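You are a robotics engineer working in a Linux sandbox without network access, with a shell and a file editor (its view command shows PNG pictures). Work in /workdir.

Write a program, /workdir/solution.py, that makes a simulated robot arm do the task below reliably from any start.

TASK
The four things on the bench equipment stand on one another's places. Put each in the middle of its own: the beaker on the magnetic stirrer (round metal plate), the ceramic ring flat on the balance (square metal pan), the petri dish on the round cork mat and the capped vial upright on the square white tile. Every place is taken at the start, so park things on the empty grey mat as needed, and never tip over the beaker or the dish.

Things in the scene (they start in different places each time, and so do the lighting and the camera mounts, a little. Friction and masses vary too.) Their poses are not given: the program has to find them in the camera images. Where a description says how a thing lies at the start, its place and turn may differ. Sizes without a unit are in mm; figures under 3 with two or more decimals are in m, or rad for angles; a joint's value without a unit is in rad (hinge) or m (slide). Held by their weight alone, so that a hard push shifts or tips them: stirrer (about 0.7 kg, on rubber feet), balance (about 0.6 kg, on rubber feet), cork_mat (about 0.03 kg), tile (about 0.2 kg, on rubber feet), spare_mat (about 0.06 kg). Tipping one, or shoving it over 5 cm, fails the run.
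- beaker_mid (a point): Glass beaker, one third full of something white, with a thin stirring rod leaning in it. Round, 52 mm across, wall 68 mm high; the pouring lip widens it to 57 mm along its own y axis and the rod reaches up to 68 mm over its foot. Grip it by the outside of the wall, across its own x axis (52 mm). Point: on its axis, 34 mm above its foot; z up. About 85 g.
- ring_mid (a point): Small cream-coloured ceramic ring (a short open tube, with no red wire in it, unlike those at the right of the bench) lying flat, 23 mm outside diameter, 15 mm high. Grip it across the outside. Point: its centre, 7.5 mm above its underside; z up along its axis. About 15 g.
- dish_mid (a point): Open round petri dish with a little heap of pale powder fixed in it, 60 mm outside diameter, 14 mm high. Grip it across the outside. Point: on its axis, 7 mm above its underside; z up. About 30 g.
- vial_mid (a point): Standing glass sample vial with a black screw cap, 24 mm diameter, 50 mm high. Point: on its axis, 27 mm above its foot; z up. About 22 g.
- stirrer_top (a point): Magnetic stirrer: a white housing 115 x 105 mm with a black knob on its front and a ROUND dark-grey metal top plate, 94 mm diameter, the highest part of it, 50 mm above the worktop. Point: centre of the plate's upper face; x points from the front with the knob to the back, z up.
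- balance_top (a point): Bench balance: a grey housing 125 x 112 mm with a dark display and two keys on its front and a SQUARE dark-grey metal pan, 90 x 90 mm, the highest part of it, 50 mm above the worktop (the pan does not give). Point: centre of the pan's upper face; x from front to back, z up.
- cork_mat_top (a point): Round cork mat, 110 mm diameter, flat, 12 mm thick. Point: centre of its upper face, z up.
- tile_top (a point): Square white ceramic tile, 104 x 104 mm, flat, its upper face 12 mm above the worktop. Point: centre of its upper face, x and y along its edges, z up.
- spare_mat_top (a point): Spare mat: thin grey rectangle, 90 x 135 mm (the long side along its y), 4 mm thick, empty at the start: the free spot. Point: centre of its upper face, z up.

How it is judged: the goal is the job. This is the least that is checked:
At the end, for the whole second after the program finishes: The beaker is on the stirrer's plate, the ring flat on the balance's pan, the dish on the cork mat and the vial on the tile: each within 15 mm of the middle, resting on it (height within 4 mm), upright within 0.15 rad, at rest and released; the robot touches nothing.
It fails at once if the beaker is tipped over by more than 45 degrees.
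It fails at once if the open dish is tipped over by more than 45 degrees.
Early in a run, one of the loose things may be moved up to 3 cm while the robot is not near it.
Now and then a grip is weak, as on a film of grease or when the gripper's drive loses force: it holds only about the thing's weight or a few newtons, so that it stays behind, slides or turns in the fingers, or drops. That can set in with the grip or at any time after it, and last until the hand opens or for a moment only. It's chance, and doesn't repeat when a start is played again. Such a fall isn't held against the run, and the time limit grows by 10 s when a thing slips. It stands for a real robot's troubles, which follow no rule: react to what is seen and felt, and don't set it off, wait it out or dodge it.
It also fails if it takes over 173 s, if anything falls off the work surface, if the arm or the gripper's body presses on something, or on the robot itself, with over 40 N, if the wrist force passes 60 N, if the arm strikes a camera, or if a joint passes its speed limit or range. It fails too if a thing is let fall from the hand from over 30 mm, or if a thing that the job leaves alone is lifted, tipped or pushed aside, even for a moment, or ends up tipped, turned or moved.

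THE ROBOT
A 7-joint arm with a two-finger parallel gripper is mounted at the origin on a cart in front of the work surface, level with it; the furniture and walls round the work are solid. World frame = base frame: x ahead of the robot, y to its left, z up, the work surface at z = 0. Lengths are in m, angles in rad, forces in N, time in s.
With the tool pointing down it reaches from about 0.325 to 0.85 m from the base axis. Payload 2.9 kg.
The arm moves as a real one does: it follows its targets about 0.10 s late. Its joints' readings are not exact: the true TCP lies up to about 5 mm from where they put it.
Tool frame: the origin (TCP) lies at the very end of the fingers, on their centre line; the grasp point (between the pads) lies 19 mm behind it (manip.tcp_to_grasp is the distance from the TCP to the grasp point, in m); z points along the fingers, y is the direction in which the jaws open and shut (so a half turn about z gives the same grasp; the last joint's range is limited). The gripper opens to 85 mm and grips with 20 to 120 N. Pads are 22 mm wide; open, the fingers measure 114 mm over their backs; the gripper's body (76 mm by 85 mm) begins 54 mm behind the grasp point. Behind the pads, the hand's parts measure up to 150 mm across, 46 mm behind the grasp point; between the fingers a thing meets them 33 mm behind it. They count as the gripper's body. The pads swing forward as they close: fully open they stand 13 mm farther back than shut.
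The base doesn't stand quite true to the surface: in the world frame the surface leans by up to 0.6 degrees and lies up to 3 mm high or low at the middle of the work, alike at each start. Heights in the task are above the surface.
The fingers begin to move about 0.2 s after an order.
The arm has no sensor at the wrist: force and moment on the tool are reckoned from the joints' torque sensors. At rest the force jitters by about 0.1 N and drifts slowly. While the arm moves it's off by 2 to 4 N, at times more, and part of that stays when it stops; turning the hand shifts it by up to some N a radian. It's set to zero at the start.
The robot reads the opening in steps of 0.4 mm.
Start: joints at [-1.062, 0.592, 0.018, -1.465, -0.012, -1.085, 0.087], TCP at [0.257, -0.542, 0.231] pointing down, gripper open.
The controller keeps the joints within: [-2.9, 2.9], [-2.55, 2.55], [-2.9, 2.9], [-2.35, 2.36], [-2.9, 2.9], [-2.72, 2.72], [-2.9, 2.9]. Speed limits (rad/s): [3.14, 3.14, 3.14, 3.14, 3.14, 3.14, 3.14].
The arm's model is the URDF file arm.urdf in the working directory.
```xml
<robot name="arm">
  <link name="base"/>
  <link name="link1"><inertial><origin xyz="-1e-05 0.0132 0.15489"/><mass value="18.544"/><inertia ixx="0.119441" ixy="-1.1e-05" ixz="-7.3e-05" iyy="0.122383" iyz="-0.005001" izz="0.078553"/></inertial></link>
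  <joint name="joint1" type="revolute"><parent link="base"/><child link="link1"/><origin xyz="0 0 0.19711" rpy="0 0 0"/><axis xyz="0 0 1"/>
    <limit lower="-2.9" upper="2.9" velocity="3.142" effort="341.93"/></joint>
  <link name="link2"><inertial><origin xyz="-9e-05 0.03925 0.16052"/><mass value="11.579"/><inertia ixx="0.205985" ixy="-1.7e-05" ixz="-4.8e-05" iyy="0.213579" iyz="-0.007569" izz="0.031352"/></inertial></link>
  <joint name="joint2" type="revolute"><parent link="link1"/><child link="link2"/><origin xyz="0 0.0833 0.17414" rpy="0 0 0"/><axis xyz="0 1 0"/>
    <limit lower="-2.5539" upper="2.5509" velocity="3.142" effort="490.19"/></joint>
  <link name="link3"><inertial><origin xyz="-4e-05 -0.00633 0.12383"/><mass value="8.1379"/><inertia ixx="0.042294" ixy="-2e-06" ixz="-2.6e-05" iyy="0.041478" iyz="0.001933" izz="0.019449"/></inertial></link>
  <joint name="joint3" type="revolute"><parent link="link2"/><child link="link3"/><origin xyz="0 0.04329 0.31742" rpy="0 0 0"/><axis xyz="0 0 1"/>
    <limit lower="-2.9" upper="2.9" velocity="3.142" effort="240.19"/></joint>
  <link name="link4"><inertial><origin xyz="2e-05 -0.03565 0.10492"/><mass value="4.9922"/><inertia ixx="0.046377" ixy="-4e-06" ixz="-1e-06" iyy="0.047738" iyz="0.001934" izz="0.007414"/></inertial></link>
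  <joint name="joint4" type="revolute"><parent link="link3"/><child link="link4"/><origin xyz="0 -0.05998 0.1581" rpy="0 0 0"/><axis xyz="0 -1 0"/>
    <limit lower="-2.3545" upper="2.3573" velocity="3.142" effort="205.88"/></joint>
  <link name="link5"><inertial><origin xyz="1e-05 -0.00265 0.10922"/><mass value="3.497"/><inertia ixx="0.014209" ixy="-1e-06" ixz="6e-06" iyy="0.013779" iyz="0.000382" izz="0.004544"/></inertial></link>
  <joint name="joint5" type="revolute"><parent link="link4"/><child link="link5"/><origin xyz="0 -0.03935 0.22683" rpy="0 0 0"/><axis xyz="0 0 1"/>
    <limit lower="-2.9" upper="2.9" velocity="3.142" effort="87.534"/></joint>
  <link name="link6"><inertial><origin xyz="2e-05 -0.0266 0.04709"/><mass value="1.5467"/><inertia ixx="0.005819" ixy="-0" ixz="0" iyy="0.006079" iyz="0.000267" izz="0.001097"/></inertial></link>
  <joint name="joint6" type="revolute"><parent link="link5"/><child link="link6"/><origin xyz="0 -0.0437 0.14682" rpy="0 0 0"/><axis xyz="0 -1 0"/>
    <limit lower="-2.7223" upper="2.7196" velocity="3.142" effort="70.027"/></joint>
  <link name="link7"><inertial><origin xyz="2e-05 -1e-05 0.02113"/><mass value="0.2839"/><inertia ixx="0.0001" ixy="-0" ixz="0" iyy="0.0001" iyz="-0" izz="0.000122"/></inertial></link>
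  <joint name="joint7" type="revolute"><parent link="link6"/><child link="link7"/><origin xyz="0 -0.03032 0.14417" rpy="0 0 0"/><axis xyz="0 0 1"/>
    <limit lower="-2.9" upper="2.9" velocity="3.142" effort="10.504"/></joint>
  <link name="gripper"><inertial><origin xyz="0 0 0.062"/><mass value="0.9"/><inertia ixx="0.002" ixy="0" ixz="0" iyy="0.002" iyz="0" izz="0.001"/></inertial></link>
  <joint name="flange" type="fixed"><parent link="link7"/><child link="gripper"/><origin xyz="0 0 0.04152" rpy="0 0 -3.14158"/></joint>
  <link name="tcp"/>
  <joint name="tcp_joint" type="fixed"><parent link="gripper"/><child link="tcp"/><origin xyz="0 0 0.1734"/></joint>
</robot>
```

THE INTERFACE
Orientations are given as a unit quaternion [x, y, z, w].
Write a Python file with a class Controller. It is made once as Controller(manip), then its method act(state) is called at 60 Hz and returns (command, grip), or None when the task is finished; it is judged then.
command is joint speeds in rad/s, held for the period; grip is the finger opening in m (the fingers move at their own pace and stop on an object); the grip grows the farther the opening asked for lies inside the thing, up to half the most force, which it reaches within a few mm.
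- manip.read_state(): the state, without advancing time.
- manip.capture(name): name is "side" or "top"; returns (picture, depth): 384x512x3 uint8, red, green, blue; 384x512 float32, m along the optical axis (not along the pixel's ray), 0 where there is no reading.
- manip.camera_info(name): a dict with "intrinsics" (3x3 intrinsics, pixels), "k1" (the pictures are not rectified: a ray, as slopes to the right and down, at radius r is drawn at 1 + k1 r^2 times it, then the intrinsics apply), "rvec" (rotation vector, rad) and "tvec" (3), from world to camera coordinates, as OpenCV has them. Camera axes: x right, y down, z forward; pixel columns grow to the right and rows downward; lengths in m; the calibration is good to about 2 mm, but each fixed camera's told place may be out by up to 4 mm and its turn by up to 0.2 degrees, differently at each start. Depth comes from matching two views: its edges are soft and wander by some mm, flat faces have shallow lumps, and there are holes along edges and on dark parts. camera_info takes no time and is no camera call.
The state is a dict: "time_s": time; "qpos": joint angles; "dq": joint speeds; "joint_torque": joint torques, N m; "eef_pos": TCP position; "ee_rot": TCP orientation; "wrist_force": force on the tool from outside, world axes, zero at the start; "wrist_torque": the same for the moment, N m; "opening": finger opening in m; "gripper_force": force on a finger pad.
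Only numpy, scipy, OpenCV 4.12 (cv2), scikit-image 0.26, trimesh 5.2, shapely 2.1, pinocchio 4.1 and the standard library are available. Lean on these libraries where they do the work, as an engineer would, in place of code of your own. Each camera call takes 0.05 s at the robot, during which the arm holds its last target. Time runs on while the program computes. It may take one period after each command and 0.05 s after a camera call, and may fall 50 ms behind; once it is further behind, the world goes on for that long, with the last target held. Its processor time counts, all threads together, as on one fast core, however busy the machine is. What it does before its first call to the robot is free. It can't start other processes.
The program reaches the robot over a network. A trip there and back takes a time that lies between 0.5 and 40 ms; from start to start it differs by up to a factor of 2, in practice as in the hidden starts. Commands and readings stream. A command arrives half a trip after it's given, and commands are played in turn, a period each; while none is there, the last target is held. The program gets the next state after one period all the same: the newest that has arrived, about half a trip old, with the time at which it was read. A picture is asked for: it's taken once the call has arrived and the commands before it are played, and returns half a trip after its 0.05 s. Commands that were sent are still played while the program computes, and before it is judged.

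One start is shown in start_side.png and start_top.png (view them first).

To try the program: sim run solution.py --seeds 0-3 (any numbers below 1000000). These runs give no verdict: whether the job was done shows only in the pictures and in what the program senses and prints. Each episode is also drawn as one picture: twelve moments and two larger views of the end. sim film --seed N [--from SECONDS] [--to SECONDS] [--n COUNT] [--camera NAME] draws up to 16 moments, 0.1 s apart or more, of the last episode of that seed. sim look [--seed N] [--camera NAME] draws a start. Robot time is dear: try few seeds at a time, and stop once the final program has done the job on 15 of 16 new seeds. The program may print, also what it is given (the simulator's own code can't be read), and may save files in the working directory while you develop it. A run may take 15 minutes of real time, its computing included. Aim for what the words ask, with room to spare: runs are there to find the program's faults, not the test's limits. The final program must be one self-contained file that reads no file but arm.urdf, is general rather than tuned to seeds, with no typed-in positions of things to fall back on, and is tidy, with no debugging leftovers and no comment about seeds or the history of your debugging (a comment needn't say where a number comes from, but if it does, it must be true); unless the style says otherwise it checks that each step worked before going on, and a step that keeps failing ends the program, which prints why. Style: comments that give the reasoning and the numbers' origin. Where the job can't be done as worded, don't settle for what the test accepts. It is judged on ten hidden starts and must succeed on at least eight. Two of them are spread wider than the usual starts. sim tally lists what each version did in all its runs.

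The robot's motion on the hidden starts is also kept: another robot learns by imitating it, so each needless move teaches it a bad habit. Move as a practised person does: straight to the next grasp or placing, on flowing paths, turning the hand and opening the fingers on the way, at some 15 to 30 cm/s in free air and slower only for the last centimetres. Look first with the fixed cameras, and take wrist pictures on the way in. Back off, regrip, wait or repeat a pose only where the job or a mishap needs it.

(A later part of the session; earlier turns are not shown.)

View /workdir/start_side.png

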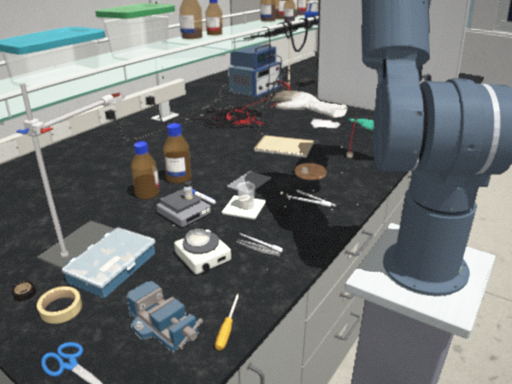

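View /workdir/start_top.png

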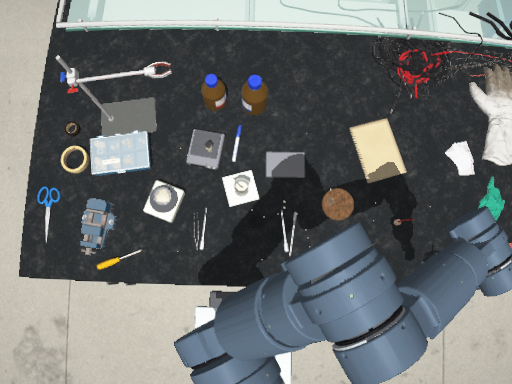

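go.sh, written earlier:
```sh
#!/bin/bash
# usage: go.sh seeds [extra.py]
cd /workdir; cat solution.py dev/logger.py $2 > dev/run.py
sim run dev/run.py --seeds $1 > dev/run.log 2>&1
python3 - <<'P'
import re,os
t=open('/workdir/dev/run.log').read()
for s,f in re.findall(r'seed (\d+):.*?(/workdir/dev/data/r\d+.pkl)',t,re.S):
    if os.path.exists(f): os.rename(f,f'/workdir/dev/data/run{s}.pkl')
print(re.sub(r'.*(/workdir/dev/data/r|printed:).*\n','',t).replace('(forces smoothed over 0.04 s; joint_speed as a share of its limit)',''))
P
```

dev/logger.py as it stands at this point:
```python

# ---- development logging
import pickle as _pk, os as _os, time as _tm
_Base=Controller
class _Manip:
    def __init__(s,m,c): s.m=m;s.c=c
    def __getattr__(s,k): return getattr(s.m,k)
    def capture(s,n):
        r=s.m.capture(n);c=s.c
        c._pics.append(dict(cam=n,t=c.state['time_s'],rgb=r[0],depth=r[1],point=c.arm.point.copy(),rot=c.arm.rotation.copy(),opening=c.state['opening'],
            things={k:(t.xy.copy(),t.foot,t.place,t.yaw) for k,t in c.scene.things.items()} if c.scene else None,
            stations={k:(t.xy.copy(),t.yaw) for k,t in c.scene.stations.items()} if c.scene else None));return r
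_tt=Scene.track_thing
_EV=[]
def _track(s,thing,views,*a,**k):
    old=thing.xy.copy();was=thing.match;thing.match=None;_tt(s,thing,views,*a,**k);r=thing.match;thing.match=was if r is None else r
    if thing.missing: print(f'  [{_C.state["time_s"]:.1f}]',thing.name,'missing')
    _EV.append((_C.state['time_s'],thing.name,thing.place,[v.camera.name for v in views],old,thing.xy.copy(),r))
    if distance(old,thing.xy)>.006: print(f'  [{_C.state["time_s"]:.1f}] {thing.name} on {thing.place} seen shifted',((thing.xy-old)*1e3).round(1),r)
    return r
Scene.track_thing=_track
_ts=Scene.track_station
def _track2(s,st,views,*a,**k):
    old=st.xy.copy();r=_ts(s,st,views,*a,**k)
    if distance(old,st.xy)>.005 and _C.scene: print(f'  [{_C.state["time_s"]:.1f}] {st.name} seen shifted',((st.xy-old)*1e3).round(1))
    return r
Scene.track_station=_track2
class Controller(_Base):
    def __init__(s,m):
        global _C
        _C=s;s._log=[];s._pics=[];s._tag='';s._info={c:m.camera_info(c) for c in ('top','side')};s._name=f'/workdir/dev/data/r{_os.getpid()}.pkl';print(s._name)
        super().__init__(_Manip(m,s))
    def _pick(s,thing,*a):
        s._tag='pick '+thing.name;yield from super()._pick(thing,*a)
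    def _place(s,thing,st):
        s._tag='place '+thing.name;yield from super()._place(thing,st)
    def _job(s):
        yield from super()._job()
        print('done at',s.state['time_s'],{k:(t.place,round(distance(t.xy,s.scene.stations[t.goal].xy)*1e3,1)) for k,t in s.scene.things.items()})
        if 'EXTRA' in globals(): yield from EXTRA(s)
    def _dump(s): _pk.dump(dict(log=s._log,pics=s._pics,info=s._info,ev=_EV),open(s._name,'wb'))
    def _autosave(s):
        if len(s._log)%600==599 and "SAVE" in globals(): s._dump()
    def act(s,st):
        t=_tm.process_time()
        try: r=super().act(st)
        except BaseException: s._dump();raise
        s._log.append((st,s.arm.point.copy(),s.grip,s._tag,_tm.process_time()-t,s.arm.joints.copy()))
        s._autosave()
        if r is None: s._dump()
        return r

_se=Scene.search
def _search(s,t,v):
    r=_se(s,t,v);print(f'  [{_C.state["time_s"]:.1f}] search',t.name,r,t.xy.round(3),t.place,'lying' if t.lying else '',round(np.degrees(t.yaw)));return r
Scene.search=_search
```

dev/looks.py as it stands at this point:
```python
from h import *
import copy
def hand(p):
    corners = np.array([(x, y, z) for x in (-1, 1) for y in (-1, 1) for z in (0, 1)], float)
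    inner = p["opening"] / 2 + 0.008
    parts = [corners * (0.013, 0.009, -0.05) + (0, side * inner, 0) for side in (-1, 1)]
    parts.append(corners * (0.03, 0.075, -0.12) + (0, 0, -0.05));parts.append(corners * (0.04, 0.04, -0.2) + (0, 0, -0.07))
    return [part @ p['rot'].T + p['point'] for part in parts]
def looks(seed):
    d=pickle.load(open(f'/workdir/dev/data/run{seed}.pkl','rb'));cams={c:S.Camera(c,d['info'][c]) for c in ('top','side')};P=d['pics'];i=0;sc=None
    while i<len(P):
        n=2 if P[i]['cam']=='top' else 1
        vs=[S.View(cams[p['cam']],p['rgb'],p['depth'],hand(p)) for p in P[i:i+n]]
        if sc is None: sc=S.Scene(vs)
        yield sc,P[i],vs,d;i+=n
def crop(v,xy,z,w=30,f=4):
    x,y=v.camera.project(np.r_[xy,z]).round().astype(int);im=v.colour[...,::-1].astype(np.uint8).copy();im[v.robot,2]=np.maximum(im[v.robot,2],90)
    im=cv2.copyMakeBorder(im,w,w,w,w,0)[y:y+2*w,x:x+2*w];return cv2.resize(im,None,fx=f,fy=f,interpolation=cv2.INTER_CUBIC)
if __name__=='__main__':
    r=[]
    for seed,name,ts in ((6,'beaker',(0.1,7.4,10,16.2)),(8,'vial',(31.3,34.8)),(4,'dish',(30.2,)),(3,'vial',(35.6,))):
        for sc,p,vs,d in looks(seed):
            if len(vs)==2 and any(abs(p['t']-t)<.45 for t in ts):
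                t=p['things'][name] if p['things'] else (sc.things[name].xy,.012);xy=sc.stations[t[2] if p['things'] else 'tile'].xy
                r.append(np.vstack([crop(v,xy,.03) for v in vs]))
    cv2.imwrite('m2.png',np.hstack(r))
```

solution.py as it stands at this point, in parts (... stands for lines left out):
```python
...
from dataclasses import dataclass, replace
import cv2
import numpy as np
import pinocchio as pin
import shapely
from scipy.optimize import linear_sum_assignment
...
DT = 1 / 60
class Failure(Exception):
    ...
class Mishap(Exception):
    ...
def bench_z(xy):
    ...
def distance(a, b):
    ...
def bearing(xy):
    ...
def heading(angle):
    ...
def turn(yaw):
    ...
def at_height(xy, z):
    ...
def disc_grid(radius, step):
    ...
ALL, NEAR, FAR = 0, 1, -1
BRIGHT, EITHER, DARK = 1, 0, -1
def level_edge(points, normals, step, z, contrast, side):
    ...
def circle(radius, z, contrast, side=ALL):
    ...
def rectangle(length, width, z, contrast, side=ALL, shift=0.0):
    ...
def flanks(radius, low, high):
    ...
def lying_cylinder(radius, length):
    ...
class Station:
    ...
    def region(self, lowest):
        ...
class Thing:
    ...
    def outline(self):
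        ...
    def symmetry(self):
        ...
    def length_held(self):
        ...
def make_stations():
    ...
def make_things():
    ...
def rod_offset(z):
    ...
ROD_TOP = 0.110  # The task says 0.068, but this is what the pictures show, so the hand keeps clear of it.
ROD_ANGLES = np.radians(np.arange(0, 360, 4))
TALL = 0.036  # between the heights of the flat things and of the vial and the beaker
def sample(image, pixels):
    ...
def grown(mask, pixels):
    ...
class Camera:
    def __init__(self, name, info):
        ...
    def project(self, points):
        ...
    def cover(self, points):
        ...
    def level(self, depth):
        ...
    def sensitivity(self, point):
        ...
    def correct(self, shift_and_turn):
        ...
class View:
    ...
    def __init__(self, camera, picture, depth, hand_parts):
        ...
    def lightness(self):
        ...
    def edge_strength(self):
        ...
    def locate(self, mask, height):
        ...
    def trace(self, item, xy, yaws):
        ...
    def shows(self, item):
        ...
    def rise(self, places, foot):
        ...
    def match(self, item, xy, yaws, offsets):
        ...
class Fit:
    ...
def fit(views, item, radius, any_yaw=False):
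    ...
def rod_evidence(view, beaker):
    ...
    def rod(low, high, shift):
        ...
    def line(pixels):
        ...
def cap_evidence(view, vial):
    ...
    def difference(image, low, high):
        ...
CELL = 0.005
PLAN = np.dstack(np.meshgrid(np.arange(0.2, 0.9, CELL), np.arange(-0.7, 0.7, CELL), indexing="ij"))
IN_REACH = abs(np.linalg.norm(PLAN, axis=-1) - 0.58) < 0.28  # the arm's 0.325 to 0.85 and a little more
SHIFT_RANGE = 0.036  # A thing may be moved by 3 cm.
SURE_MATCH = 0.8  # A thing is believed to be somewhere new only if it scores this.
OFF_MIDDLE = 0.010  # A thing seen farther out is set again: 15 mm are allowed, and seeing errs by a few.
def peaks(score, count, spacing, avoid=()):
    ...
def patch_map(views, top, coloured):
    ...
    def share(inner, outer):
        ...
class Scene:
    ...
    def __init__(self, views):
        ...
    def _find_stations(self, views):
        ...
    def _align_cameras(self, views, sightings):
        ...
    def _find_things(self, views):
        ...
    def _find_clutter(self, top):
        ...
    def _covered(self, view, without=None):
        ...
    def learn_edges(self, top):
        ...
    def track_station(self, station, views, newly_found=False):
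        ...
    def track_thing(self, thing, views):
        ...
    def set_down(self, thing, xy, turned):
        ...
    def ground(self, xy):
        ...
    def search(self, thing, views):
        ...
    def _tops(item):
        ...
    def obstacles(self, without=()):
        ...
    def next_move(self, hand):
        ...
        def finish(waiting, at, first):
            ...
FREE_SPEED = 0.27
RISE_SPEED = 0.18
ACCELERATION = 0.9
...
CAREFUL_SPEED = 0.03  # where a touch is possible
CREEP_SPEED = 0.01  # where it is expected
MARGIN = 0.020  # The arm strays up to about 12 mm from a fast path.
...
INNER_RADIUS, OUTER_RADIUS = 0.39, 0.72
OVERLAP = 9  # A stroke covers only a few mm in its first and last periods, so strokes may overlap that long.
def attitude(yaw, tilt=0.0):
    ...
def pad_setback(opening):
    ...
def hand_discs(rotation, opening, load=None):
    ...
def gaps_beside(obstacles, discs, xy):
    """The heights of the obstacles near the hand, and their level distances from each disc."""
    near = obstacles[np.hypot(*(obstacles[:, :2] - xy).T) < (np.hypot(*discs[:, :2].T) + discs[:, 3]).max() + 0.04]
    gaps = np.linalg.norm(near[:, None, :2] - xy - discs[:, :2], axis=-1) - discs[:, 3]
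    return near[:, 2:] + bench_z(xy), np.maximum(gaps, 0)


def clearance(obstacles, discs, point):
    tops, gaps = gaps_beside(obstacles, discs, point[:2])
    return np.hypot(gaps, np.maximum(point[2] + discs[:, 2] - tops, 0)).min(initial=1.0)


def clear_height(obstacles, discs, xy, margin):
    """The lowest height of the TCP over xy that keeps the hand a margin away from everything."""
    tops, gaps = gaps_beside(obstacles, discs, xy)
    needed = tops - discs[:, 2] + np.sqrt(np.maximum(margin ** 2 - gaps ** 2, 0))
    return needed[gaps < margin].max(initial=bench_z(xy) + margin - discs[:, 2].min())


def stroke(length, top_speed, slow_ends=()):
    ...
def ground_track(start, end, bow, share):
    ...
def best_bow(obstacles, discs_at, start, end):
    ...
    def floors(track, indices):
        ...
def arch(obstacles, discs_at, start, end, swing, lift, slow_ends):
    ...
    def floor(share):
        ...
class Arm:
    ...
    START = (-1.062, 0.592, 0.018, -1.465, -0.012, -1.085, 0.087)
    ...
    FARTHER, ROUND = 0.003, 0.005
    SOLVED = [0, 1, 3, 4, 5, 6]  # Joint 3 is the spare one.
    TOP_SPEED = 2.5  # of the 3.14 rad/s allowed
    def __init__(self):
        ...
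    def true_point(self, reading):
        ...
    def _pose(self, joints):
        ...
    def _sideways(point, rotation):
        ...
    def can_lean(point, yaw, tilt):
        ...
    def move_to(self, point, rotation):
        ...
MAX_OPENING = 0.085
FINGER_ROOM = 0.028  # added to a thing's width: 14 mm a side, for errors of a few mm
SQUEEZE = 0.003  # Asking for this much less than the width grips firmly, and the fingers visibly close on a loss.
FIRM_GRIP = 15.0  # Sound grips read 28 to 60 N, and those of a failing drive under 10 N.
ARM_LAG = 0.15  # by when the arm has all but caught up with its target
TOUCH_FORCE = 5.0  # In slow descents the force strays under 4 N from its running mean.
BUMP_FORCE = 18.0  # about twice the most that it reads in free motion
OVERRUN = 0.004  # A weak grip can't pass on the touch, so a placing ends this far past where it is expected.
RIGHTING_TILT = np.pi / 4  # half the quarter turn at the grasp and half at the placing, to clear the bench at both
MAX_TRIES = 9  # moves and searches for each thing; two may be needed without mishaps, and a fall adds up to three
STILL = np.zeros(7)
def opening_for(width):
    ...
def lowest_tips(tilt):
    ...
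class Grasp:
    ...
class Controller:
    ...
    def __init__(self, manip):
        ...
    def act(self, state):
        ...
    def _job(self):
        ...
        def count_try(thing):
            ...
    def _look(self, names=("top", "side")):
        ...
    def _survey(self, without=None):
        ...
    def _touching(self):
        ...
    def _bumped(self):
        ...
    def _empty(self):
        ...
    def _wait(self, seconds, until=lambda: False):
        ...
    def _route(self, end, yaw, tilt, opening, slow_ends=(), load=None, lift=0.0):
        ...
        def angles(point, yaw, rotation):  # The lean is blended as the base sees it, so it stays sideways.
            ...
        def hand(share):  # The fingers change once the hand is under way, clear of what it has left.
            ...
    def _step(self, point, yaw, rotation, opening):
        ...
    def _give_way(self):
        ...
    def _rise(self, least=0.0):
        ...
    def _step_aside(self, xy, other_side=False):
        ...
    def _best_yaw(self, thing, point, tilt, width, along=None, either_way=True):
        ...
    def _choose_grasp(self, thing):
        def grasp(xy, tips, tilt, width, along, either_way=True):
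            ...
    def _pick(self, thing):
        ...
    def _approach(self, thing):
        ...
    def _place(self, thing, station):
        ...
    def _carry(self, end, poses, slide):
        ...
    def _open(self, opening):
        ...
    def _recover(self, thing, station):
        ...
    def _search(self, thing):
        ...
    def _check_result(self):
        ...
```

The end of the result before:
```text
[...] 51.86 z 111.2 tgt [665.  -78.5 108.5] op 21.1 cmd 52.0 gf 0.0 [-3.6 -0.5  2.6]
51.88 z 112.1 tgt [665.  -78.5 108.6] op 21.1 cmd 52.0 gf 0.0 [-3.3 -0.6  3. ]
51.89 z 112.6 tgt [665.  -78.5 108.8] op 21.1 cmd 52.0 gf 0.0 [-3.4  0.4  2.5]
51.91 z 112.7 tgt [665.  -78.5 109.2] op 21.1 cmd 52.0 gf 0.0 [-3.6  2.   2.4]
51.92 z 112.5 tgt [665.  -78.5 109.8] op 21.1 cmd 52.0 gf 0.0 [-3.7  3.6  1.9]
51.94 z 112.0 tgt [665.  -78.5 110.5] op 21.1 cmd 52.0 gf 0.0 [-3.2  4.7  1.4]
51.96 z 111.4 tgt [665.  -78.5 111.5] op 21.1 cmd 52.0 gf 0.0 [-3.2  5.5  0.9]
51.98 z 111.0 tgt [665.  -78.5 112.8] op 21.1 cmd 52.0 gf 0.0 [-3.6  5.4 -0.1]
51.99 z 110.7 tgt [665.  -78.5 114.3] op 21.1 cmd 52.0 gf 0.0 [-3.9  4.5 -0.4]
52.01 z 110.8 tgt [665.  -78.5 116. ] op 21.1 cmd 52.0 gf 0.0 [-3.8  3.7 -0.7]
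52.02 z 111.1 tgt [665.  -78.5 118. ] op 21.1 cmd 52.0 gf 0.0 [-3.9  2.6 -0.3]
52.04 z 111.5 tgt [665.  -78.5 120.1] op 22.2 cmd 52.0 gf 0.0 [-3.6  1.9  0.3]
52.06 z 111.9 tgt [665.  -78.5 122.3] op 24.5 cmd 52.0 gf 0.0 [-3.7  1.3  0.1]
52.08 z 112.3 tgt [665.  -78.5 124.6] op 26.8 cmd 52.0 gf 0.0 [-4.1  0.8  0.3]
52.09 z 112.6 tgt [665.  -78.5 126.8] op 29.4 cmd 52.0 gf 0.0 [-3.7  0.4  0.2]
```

```bash
cd /workdir && python3 - <<'E'
s=open('dev/logger.py').read()
s=s.replace("depth=r[1],","depth=r[1].astype(np.float16),").replace("pics=s._pics,","pics=s._pics[:2]+s._pics[2:][-52:],")
open('dev/logger.py','w').write(s)
s=open('dev/looks.py').read()
s=s.replace("p['depth'],hand","p['depth'].astype(np.float32),hand").replace("        n=2 if P[i]['cam']=='top' else 1","        n=2 if P[i]['cam']=='top' else 1")
open('dev/looks.py','w').write(s)
E
(echo "SHIFT=False;FAULTS=dict(vial=[.25])"; cat dev/x_inj.py) > dev/x1.py; dev/go.sh 26,28 dev/x1.py
```

```text
seed 26: ran (49.02 s, 1.23 s of it while the program computed)
  peaks : {'wrist_N': 36.98, 'joint_speed': 0.34}
      [4.3] carry vial  spare mat 0.25 tilt 0.0 op 22.6
      drop at [ 0.632 -0.181  0.108]
    At 5.5 s the vial slipped from the fingers.
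      [8.4] search vial True [ 0.67  -0.369] None lying 215
      [11.1] carry beaker  stirrer  tilt 0.0 op 50.5
      [17.4] carry vial lying tile  tilt 0.0 op 24.1
      [23.2] carry vial lying tile  tilt 0.8 op 22.2
      [30.1] carry dish  spare mat  tilt 0.0 op 57.7
      [37.1] carry ring  balance  tilt 0.0 op 21.1
      [43.5] carry dish  cork mat  tilt 0.0 op 58.1
    done at 47.4333 {'beaker': ('stirrer', 2.6), 'ring': ('balance', 4.5), 'dish': ('cork mat', 2.6), 'vial': ('tile', 6.2)}
seed 28: ran (48.69 s, 1.23 s of it while the program computed)
  peaks : {'wrist_N': 14.8, 'joint_speed': 0.3}
      [3.9] carry dish  spare mat  tilt 0.0 op 58.1
      [10.8] carry beaker  stirrer  tilt 0.0 op 50.5
      [17.4] carry vial  tile 0.25 tilt 0.0 op 22.6
      drop at [0.631 0.098 0.109]
    At 18.6 s the vial slipped from the fingers.
      [21.8] search vial True [0.498 0.118] None lying 268
      [24.8] carry ring  balance  tilt 0.0 op 20.7
      [30.8] carry dish  cork mat  tilt 0.0 op 57.7
      [36.6] carry vial lying tile  tilt 0.0 op 22.2
      [41.7] carry vial lying tile  tilt 0.8 op 22.2
      [47.1] vial on tile seen shifted [-1.9  5.7] 1.1047008037567139
    done at 47.125 {'beaker': ('stirrer', 0.4), 'ring': ('balance', 1.3), 'dish': ('cork mat', 2.6), 'vial': ('tile', 6.0)}
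seed 26 drawn, picture: /workdir/pics/film_50_26.png
seed 28 drawn, picture: /workdir/pics/film_50_28.png
2 run
```

View /workdir/pics/film_50_26.png

```bash
cd /workdir; python3 dev/pl.py 26 13 28
```

View /workdir/dev/m.png

View /workdir/pics/film_50_28.png

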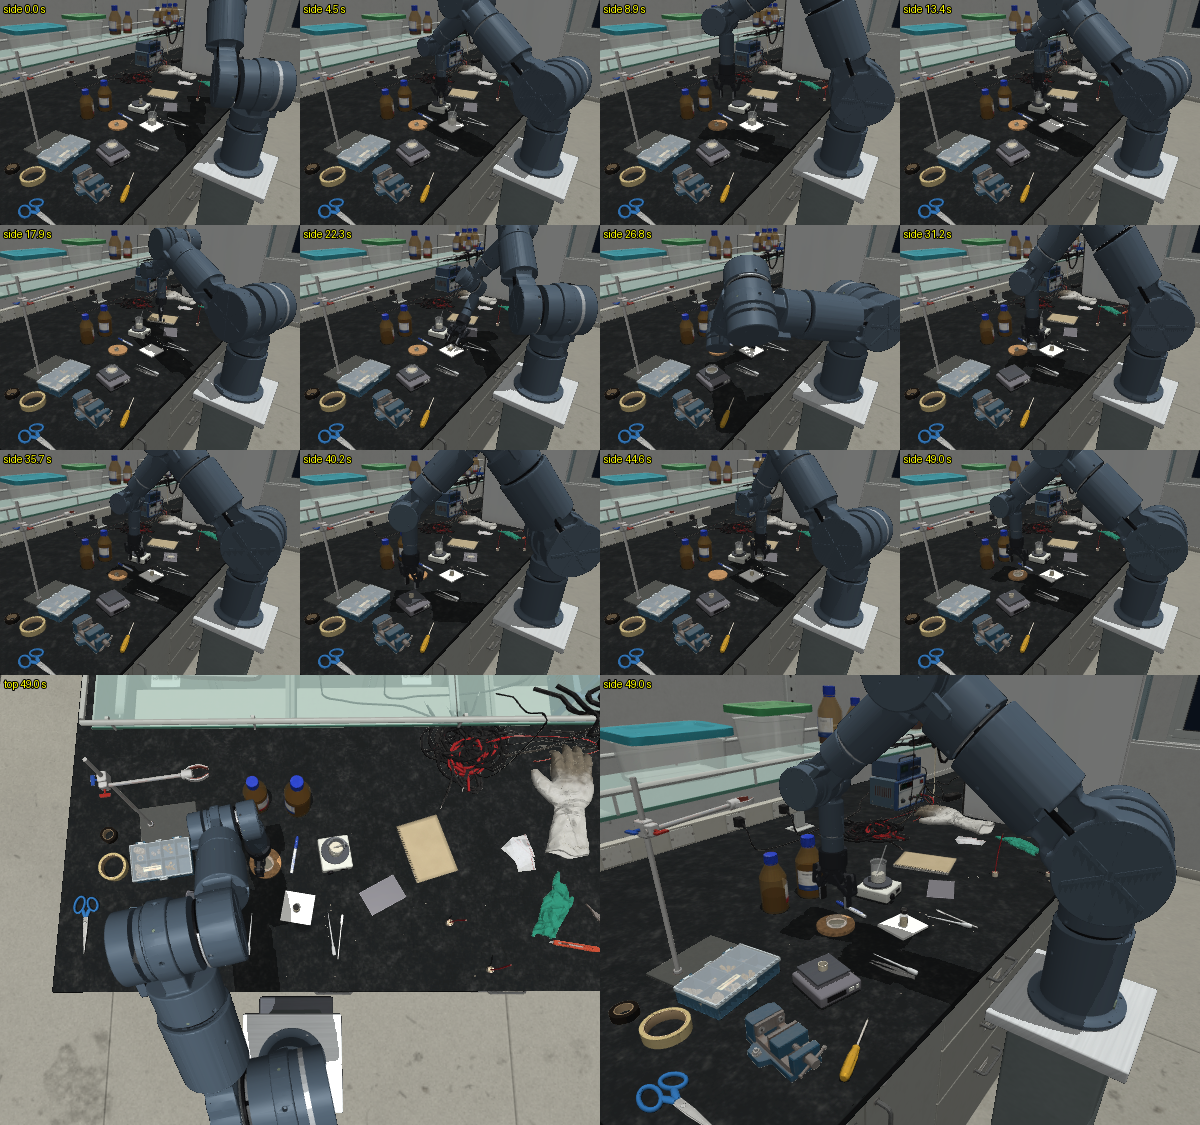

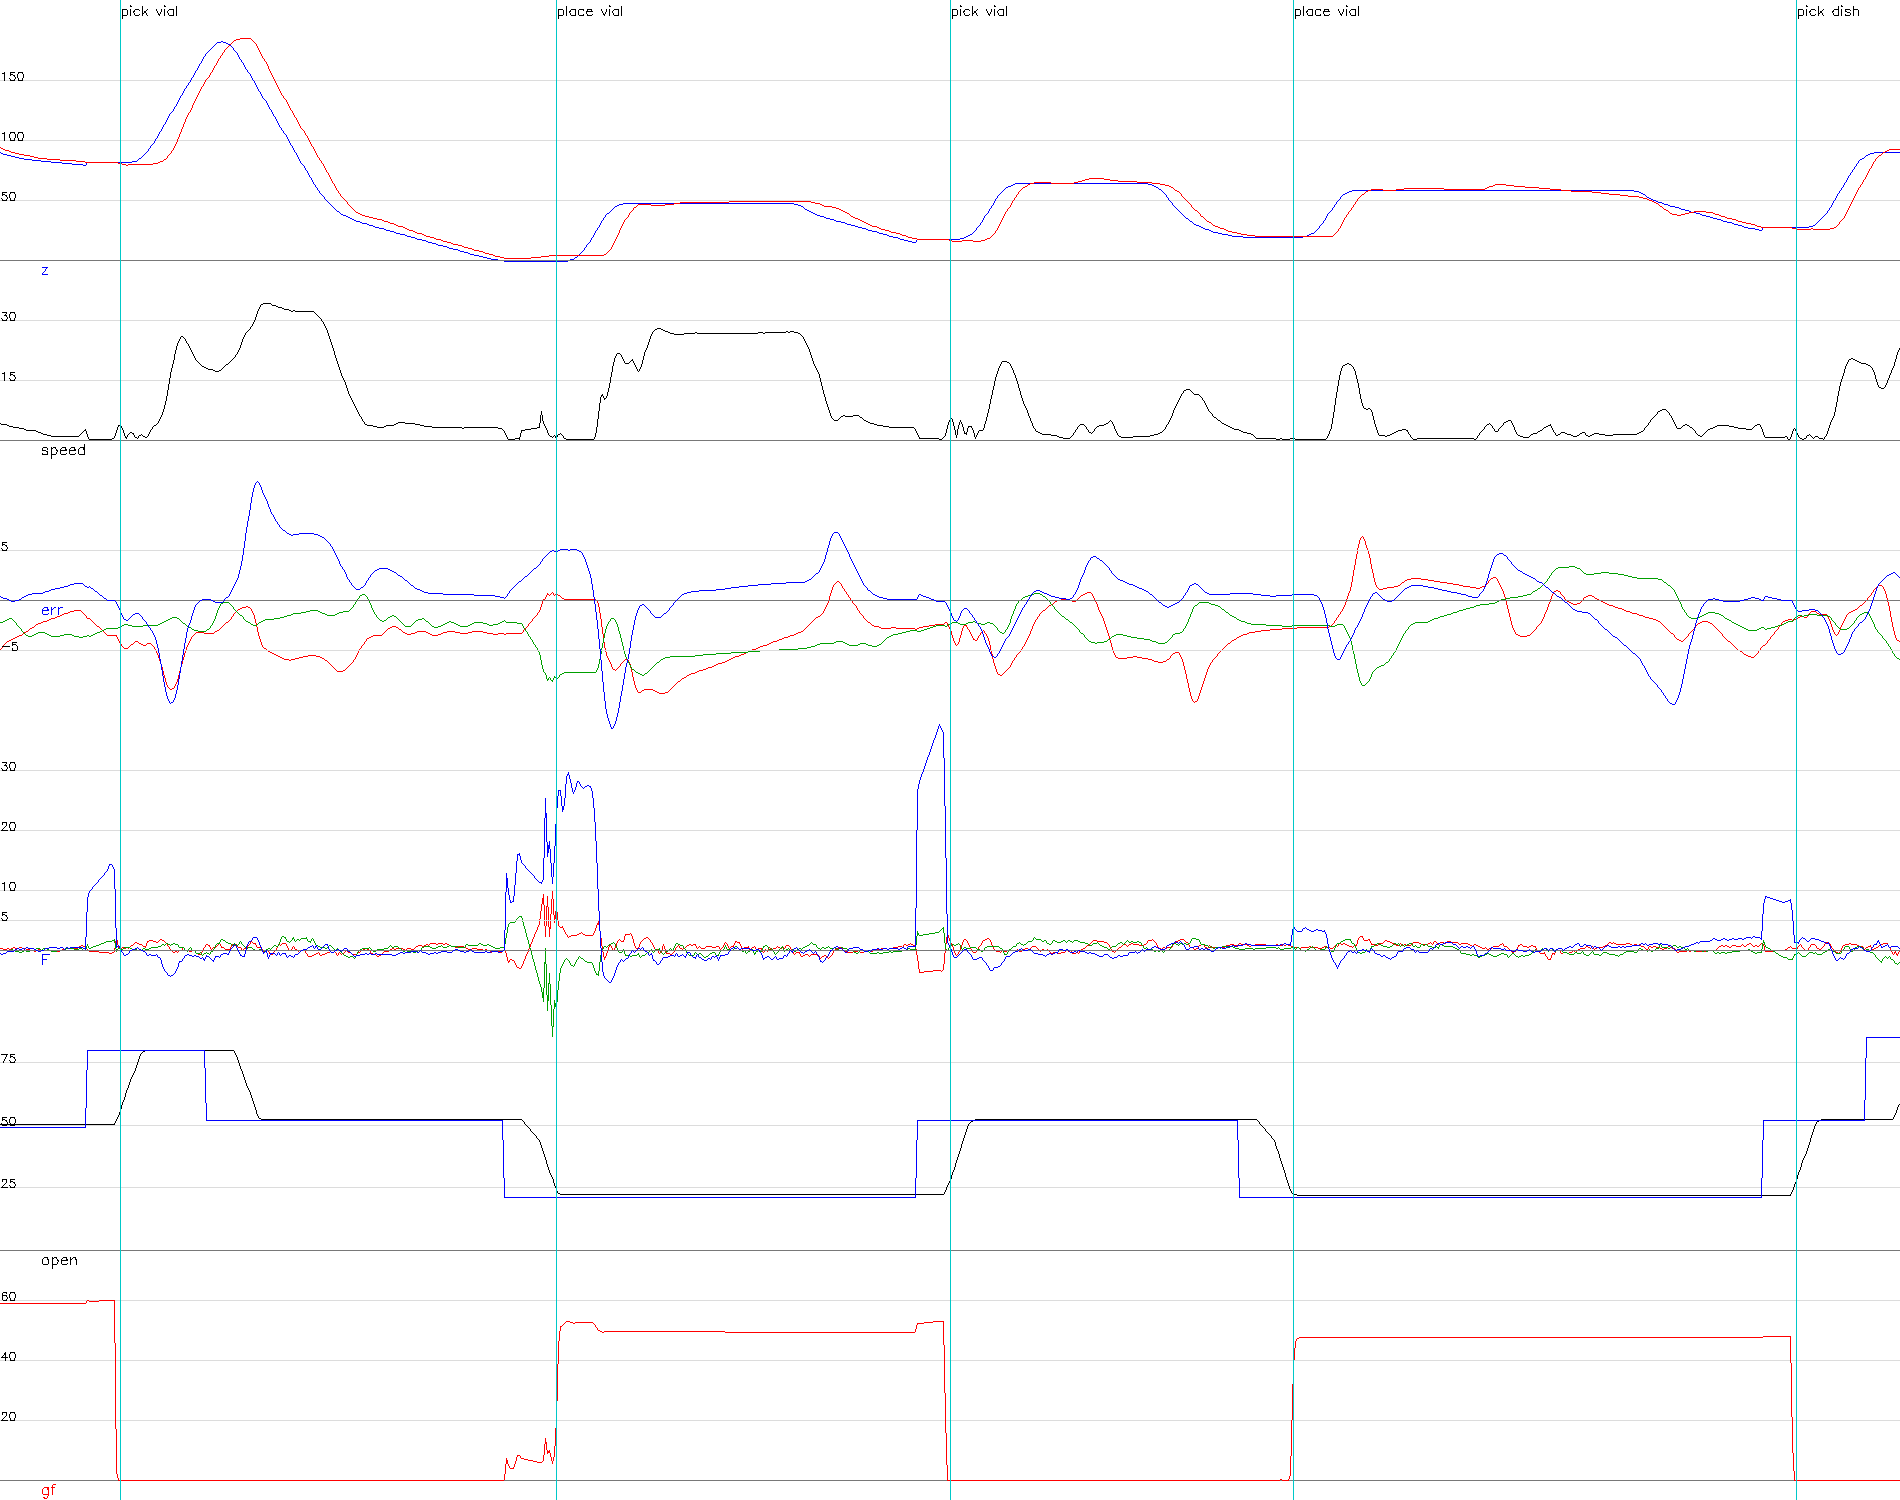

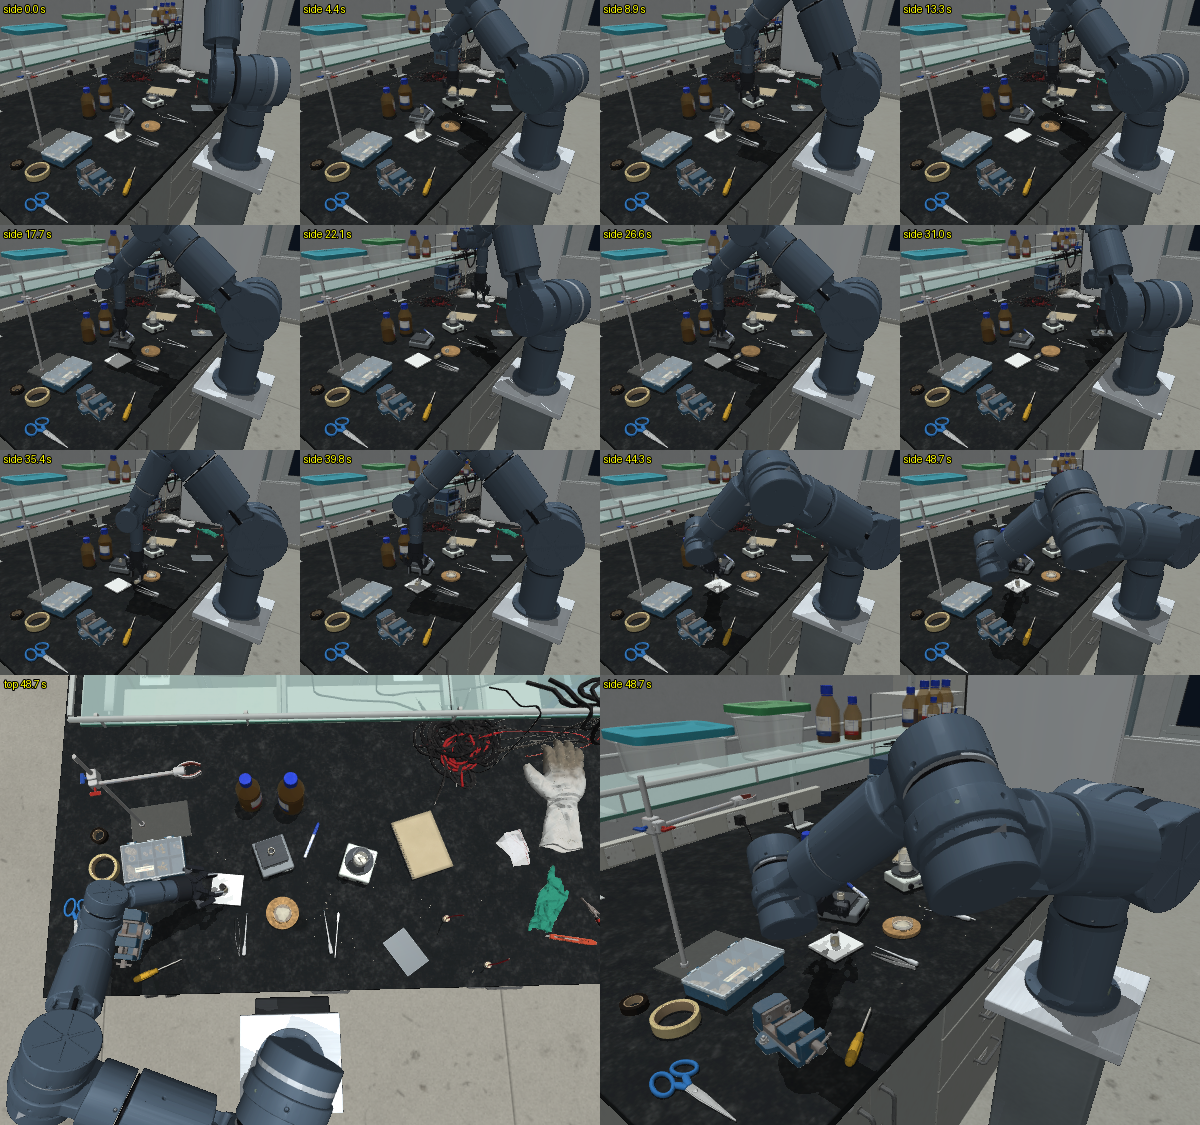

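```bash
cd /workdir && python3 - <<'E'
s=open('solution.py').read()
def rep(a,b,n=1):
    global s
    assert s.count(a)==n,(a,s.count(a))
    s=s.replace(a,b)
rep('''    return near[:, 2:] + bench_z(xy), np.maximum(gaps, 0)
''','''    return near[:, 2:] + bench_z(xy), gaps
''')
rep('''    tops, gaps = gaps_beside(obstacles, discs, point[:2])
    return np.hypot(gaps, np.maximum(point[2] + discs[:, 2] - tops, 0)).min(initial=1.0)
''','''    """The room round the hand at a point; negative for an overlap."""
    tops, gaps = gaps_beside(obstacles, discs, point[:2])
    above = point[2] + discs[:, 2] - tops
    return np.where(above > 0, np.hypot(np.maximum(gaps, 0), above), gaps).min(initial=1.0)
''')
rep("np.maximum(margin ** 2 - gaps ** 2, 0))","margin ** 2 - np.clip(gaps, 0, margin) ** 2)")
open('solution.py','w').write(s)
E
grep -n "needed =" solution.py; cd dev; python3 - <<'E'
import pickle,glob,numpy as np
for f in sorted(glob.glob('keep/run*.pkl'))+[f'data/run{s}.pkl' for s in (24,25,26,28)]:
    d=pickle.load(open(f,'rb'));print(f,[(e[1],e[2][:4],e[6] and round(e[6],2),round(float(np.hypot(*(e[5]-e[4])))*1e3,1)) for e in d['ev'] if e[3]==['side']])
E
cat > l4.py <<'E'
from looks import *
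os.chdir('/workdir')
for sc,p,vs,d in looks(26): break
class M:
    def camera_info(s,c): return d['info'][c]
c=S.Controller(M());c.scene=sc;t=sc.things['vial'];t.xy=np.array([.67,-.369]);t.foot=0;t.lying=True;t.yaw=np.radians(215);print(c._choose_grasp(t))
E
python3 l4.py
```

```text
762:    needed = tops - discs[:, 2] + np.sqrt(margin ** 2 - np.clip(gaps, 0, margin) ** 2)
keep/run0.pkl [('ring', 'tile', 0.76, 0.0), ('vial', 'bala', 1.84, 0.0), ('ring', 'spar', 2.3, 0.0), ('dish', 'stir', 1.9, 0.0), ('beaker', 'cork', 1.78, 0.0), ('dish', 'spar', 1.76, 0.0)]
keep/run1.pkl [('dish', 'bala', 2.16, 0.0), ('ring', 'tile', 1.72, 0.0), ('vial', 'stir', 1.81, 0.0), ('beaker', 'cork', 1.88, 0.0), ('dish', 'spar', 1.3, 0.0)]
keep/run2.pkl [('ring', 'tile', 1.41, 0.0), ('vial', 'stir', 1.71, 0.0), ('beaker', 'cork', 1.56, 0.0), ('vial', 'tile', 0.92, 0.0), ('dish', 'bala', 2.12, 0.0), ('ring', 'spar', 1.68, 0.0)]
keep/run3.pkl [('ring', 'cork', 2.2, 0.0), ('dish', 'bala', 2.1, 0.0), ('ring', 'spar', 1.64, 0.0), ('vial', 'stir', 1.62, 0.0), ('beaker', 'tile', 0.81, 0.0), ('vial', 'spar', None, 0.0)]
keep/run4.pkl [('vial', 'stir', 1.7, 0.0), ('beaker', 'tile', 1.07, 0.0), ('vial', 'spar', 1.6, 0.0), ('dish', 'bala', 1.51, 0.0), ('ring', 'cork', 2.24, 0.0), ('dish', 'spar', 1.35, 0.0)]
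keep/run5.pkl [('dish', 'stir', 1.76, 0.0), ('beaker', 'cork', 1.63, 0.0), ('dish', 'spar', 1.03, 0.0), ('ring', 'tile', 1.86, 0.0), ('vial', 'bala', 1.59, 0.0), ('ring', 'spar', 1.65, 0.0)]
keep/run6.pkl [('dish', 'bala', 2.06, 0.0), ('ring', 'cork', 2.03, 0.0), ('dish', 'spar', 1.09, 0.9), ('beaker', 'tile', 0.78, 0.0), ('vial', 'stir', 1.48, 0.0), ('beaker', 'spar', 1.05, 0.0)]
keep/run7.pkl [('dish', 'bala', 1.75, 0.0), ('ring', 'cork', 2.15, 0.0), ('dish', 'spar', 1.16, 0.0), ('vial', 'stir', 1.71, 0.0), ('beaker', 'tile', 0.83, 0.0), ('vial', 'spar', 1.23, 0.0)]
keep/run8.pkl [('dish', 'stir', 1.66, 0.0), ('beaker', 'cork', 1.37, 0.0), ('dish', 'spar', 1.12, 0.0), ('ring', 'tile', 1.0, 0.0), ('vial', 'bala', 2.11, 0.0), ('ring', 'spar', 2.06, 0.0)]
keep/run9.pkl [('ring', 'cork', 1.99, 0.0), ('dish', 'stir', 1.87, 0.0), ('beaker', 'tile', 1.51, 0.0), ('vial', 'bala', 1.57, 0.0), ('ring', 'spar', 1.33, 0.0)]
data/run24.pkl [('dish', 'stir', 1.0, 0.0), ('beaker', 'tile', 1.0, 0.0), ('vial', 'bala', 1.0, 0.0), ('ring', 'cork', 1.0, 0.0), ('dish', 'spar', 1.0, 0.0)]
data/run25.pkl [('vial', 'bala', 1.0, 0.0), ('ring', 'cork', 1.0, 0.0), ('dish', 'stir', 1.0, 0.0), ('beaker', 'tile', 1.0, 0.0), ('vial', 'spar', 1.0, 0.0)]
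data/run26.pkl [('vial', 'stir', 1.79, 0.0), ('beaker', 'tile', 1.36, 0.0), ('dish', 'bala', 1.36, 0.0), ('ring', 'cork', 1.69, 0.0), ('dish', 'spar', 1.11, 0.0)]
data/run28.pkl [('dish', 'stir', 1.75, 0.0), ('beaker', 'tile', 0.73, 0.0), ('vial', 'bala', 1.72, 0.0), ('ring', 'cork', 1.69, 0.0), ('dish', 'spar', 1.73, 0.0)]
Grasp(point=array([ 0.67 , -0.369, -0.004]), tilt=0.0, width=0.05, yaw=-0.959931088596881, room=-0.002613820886064943)
```

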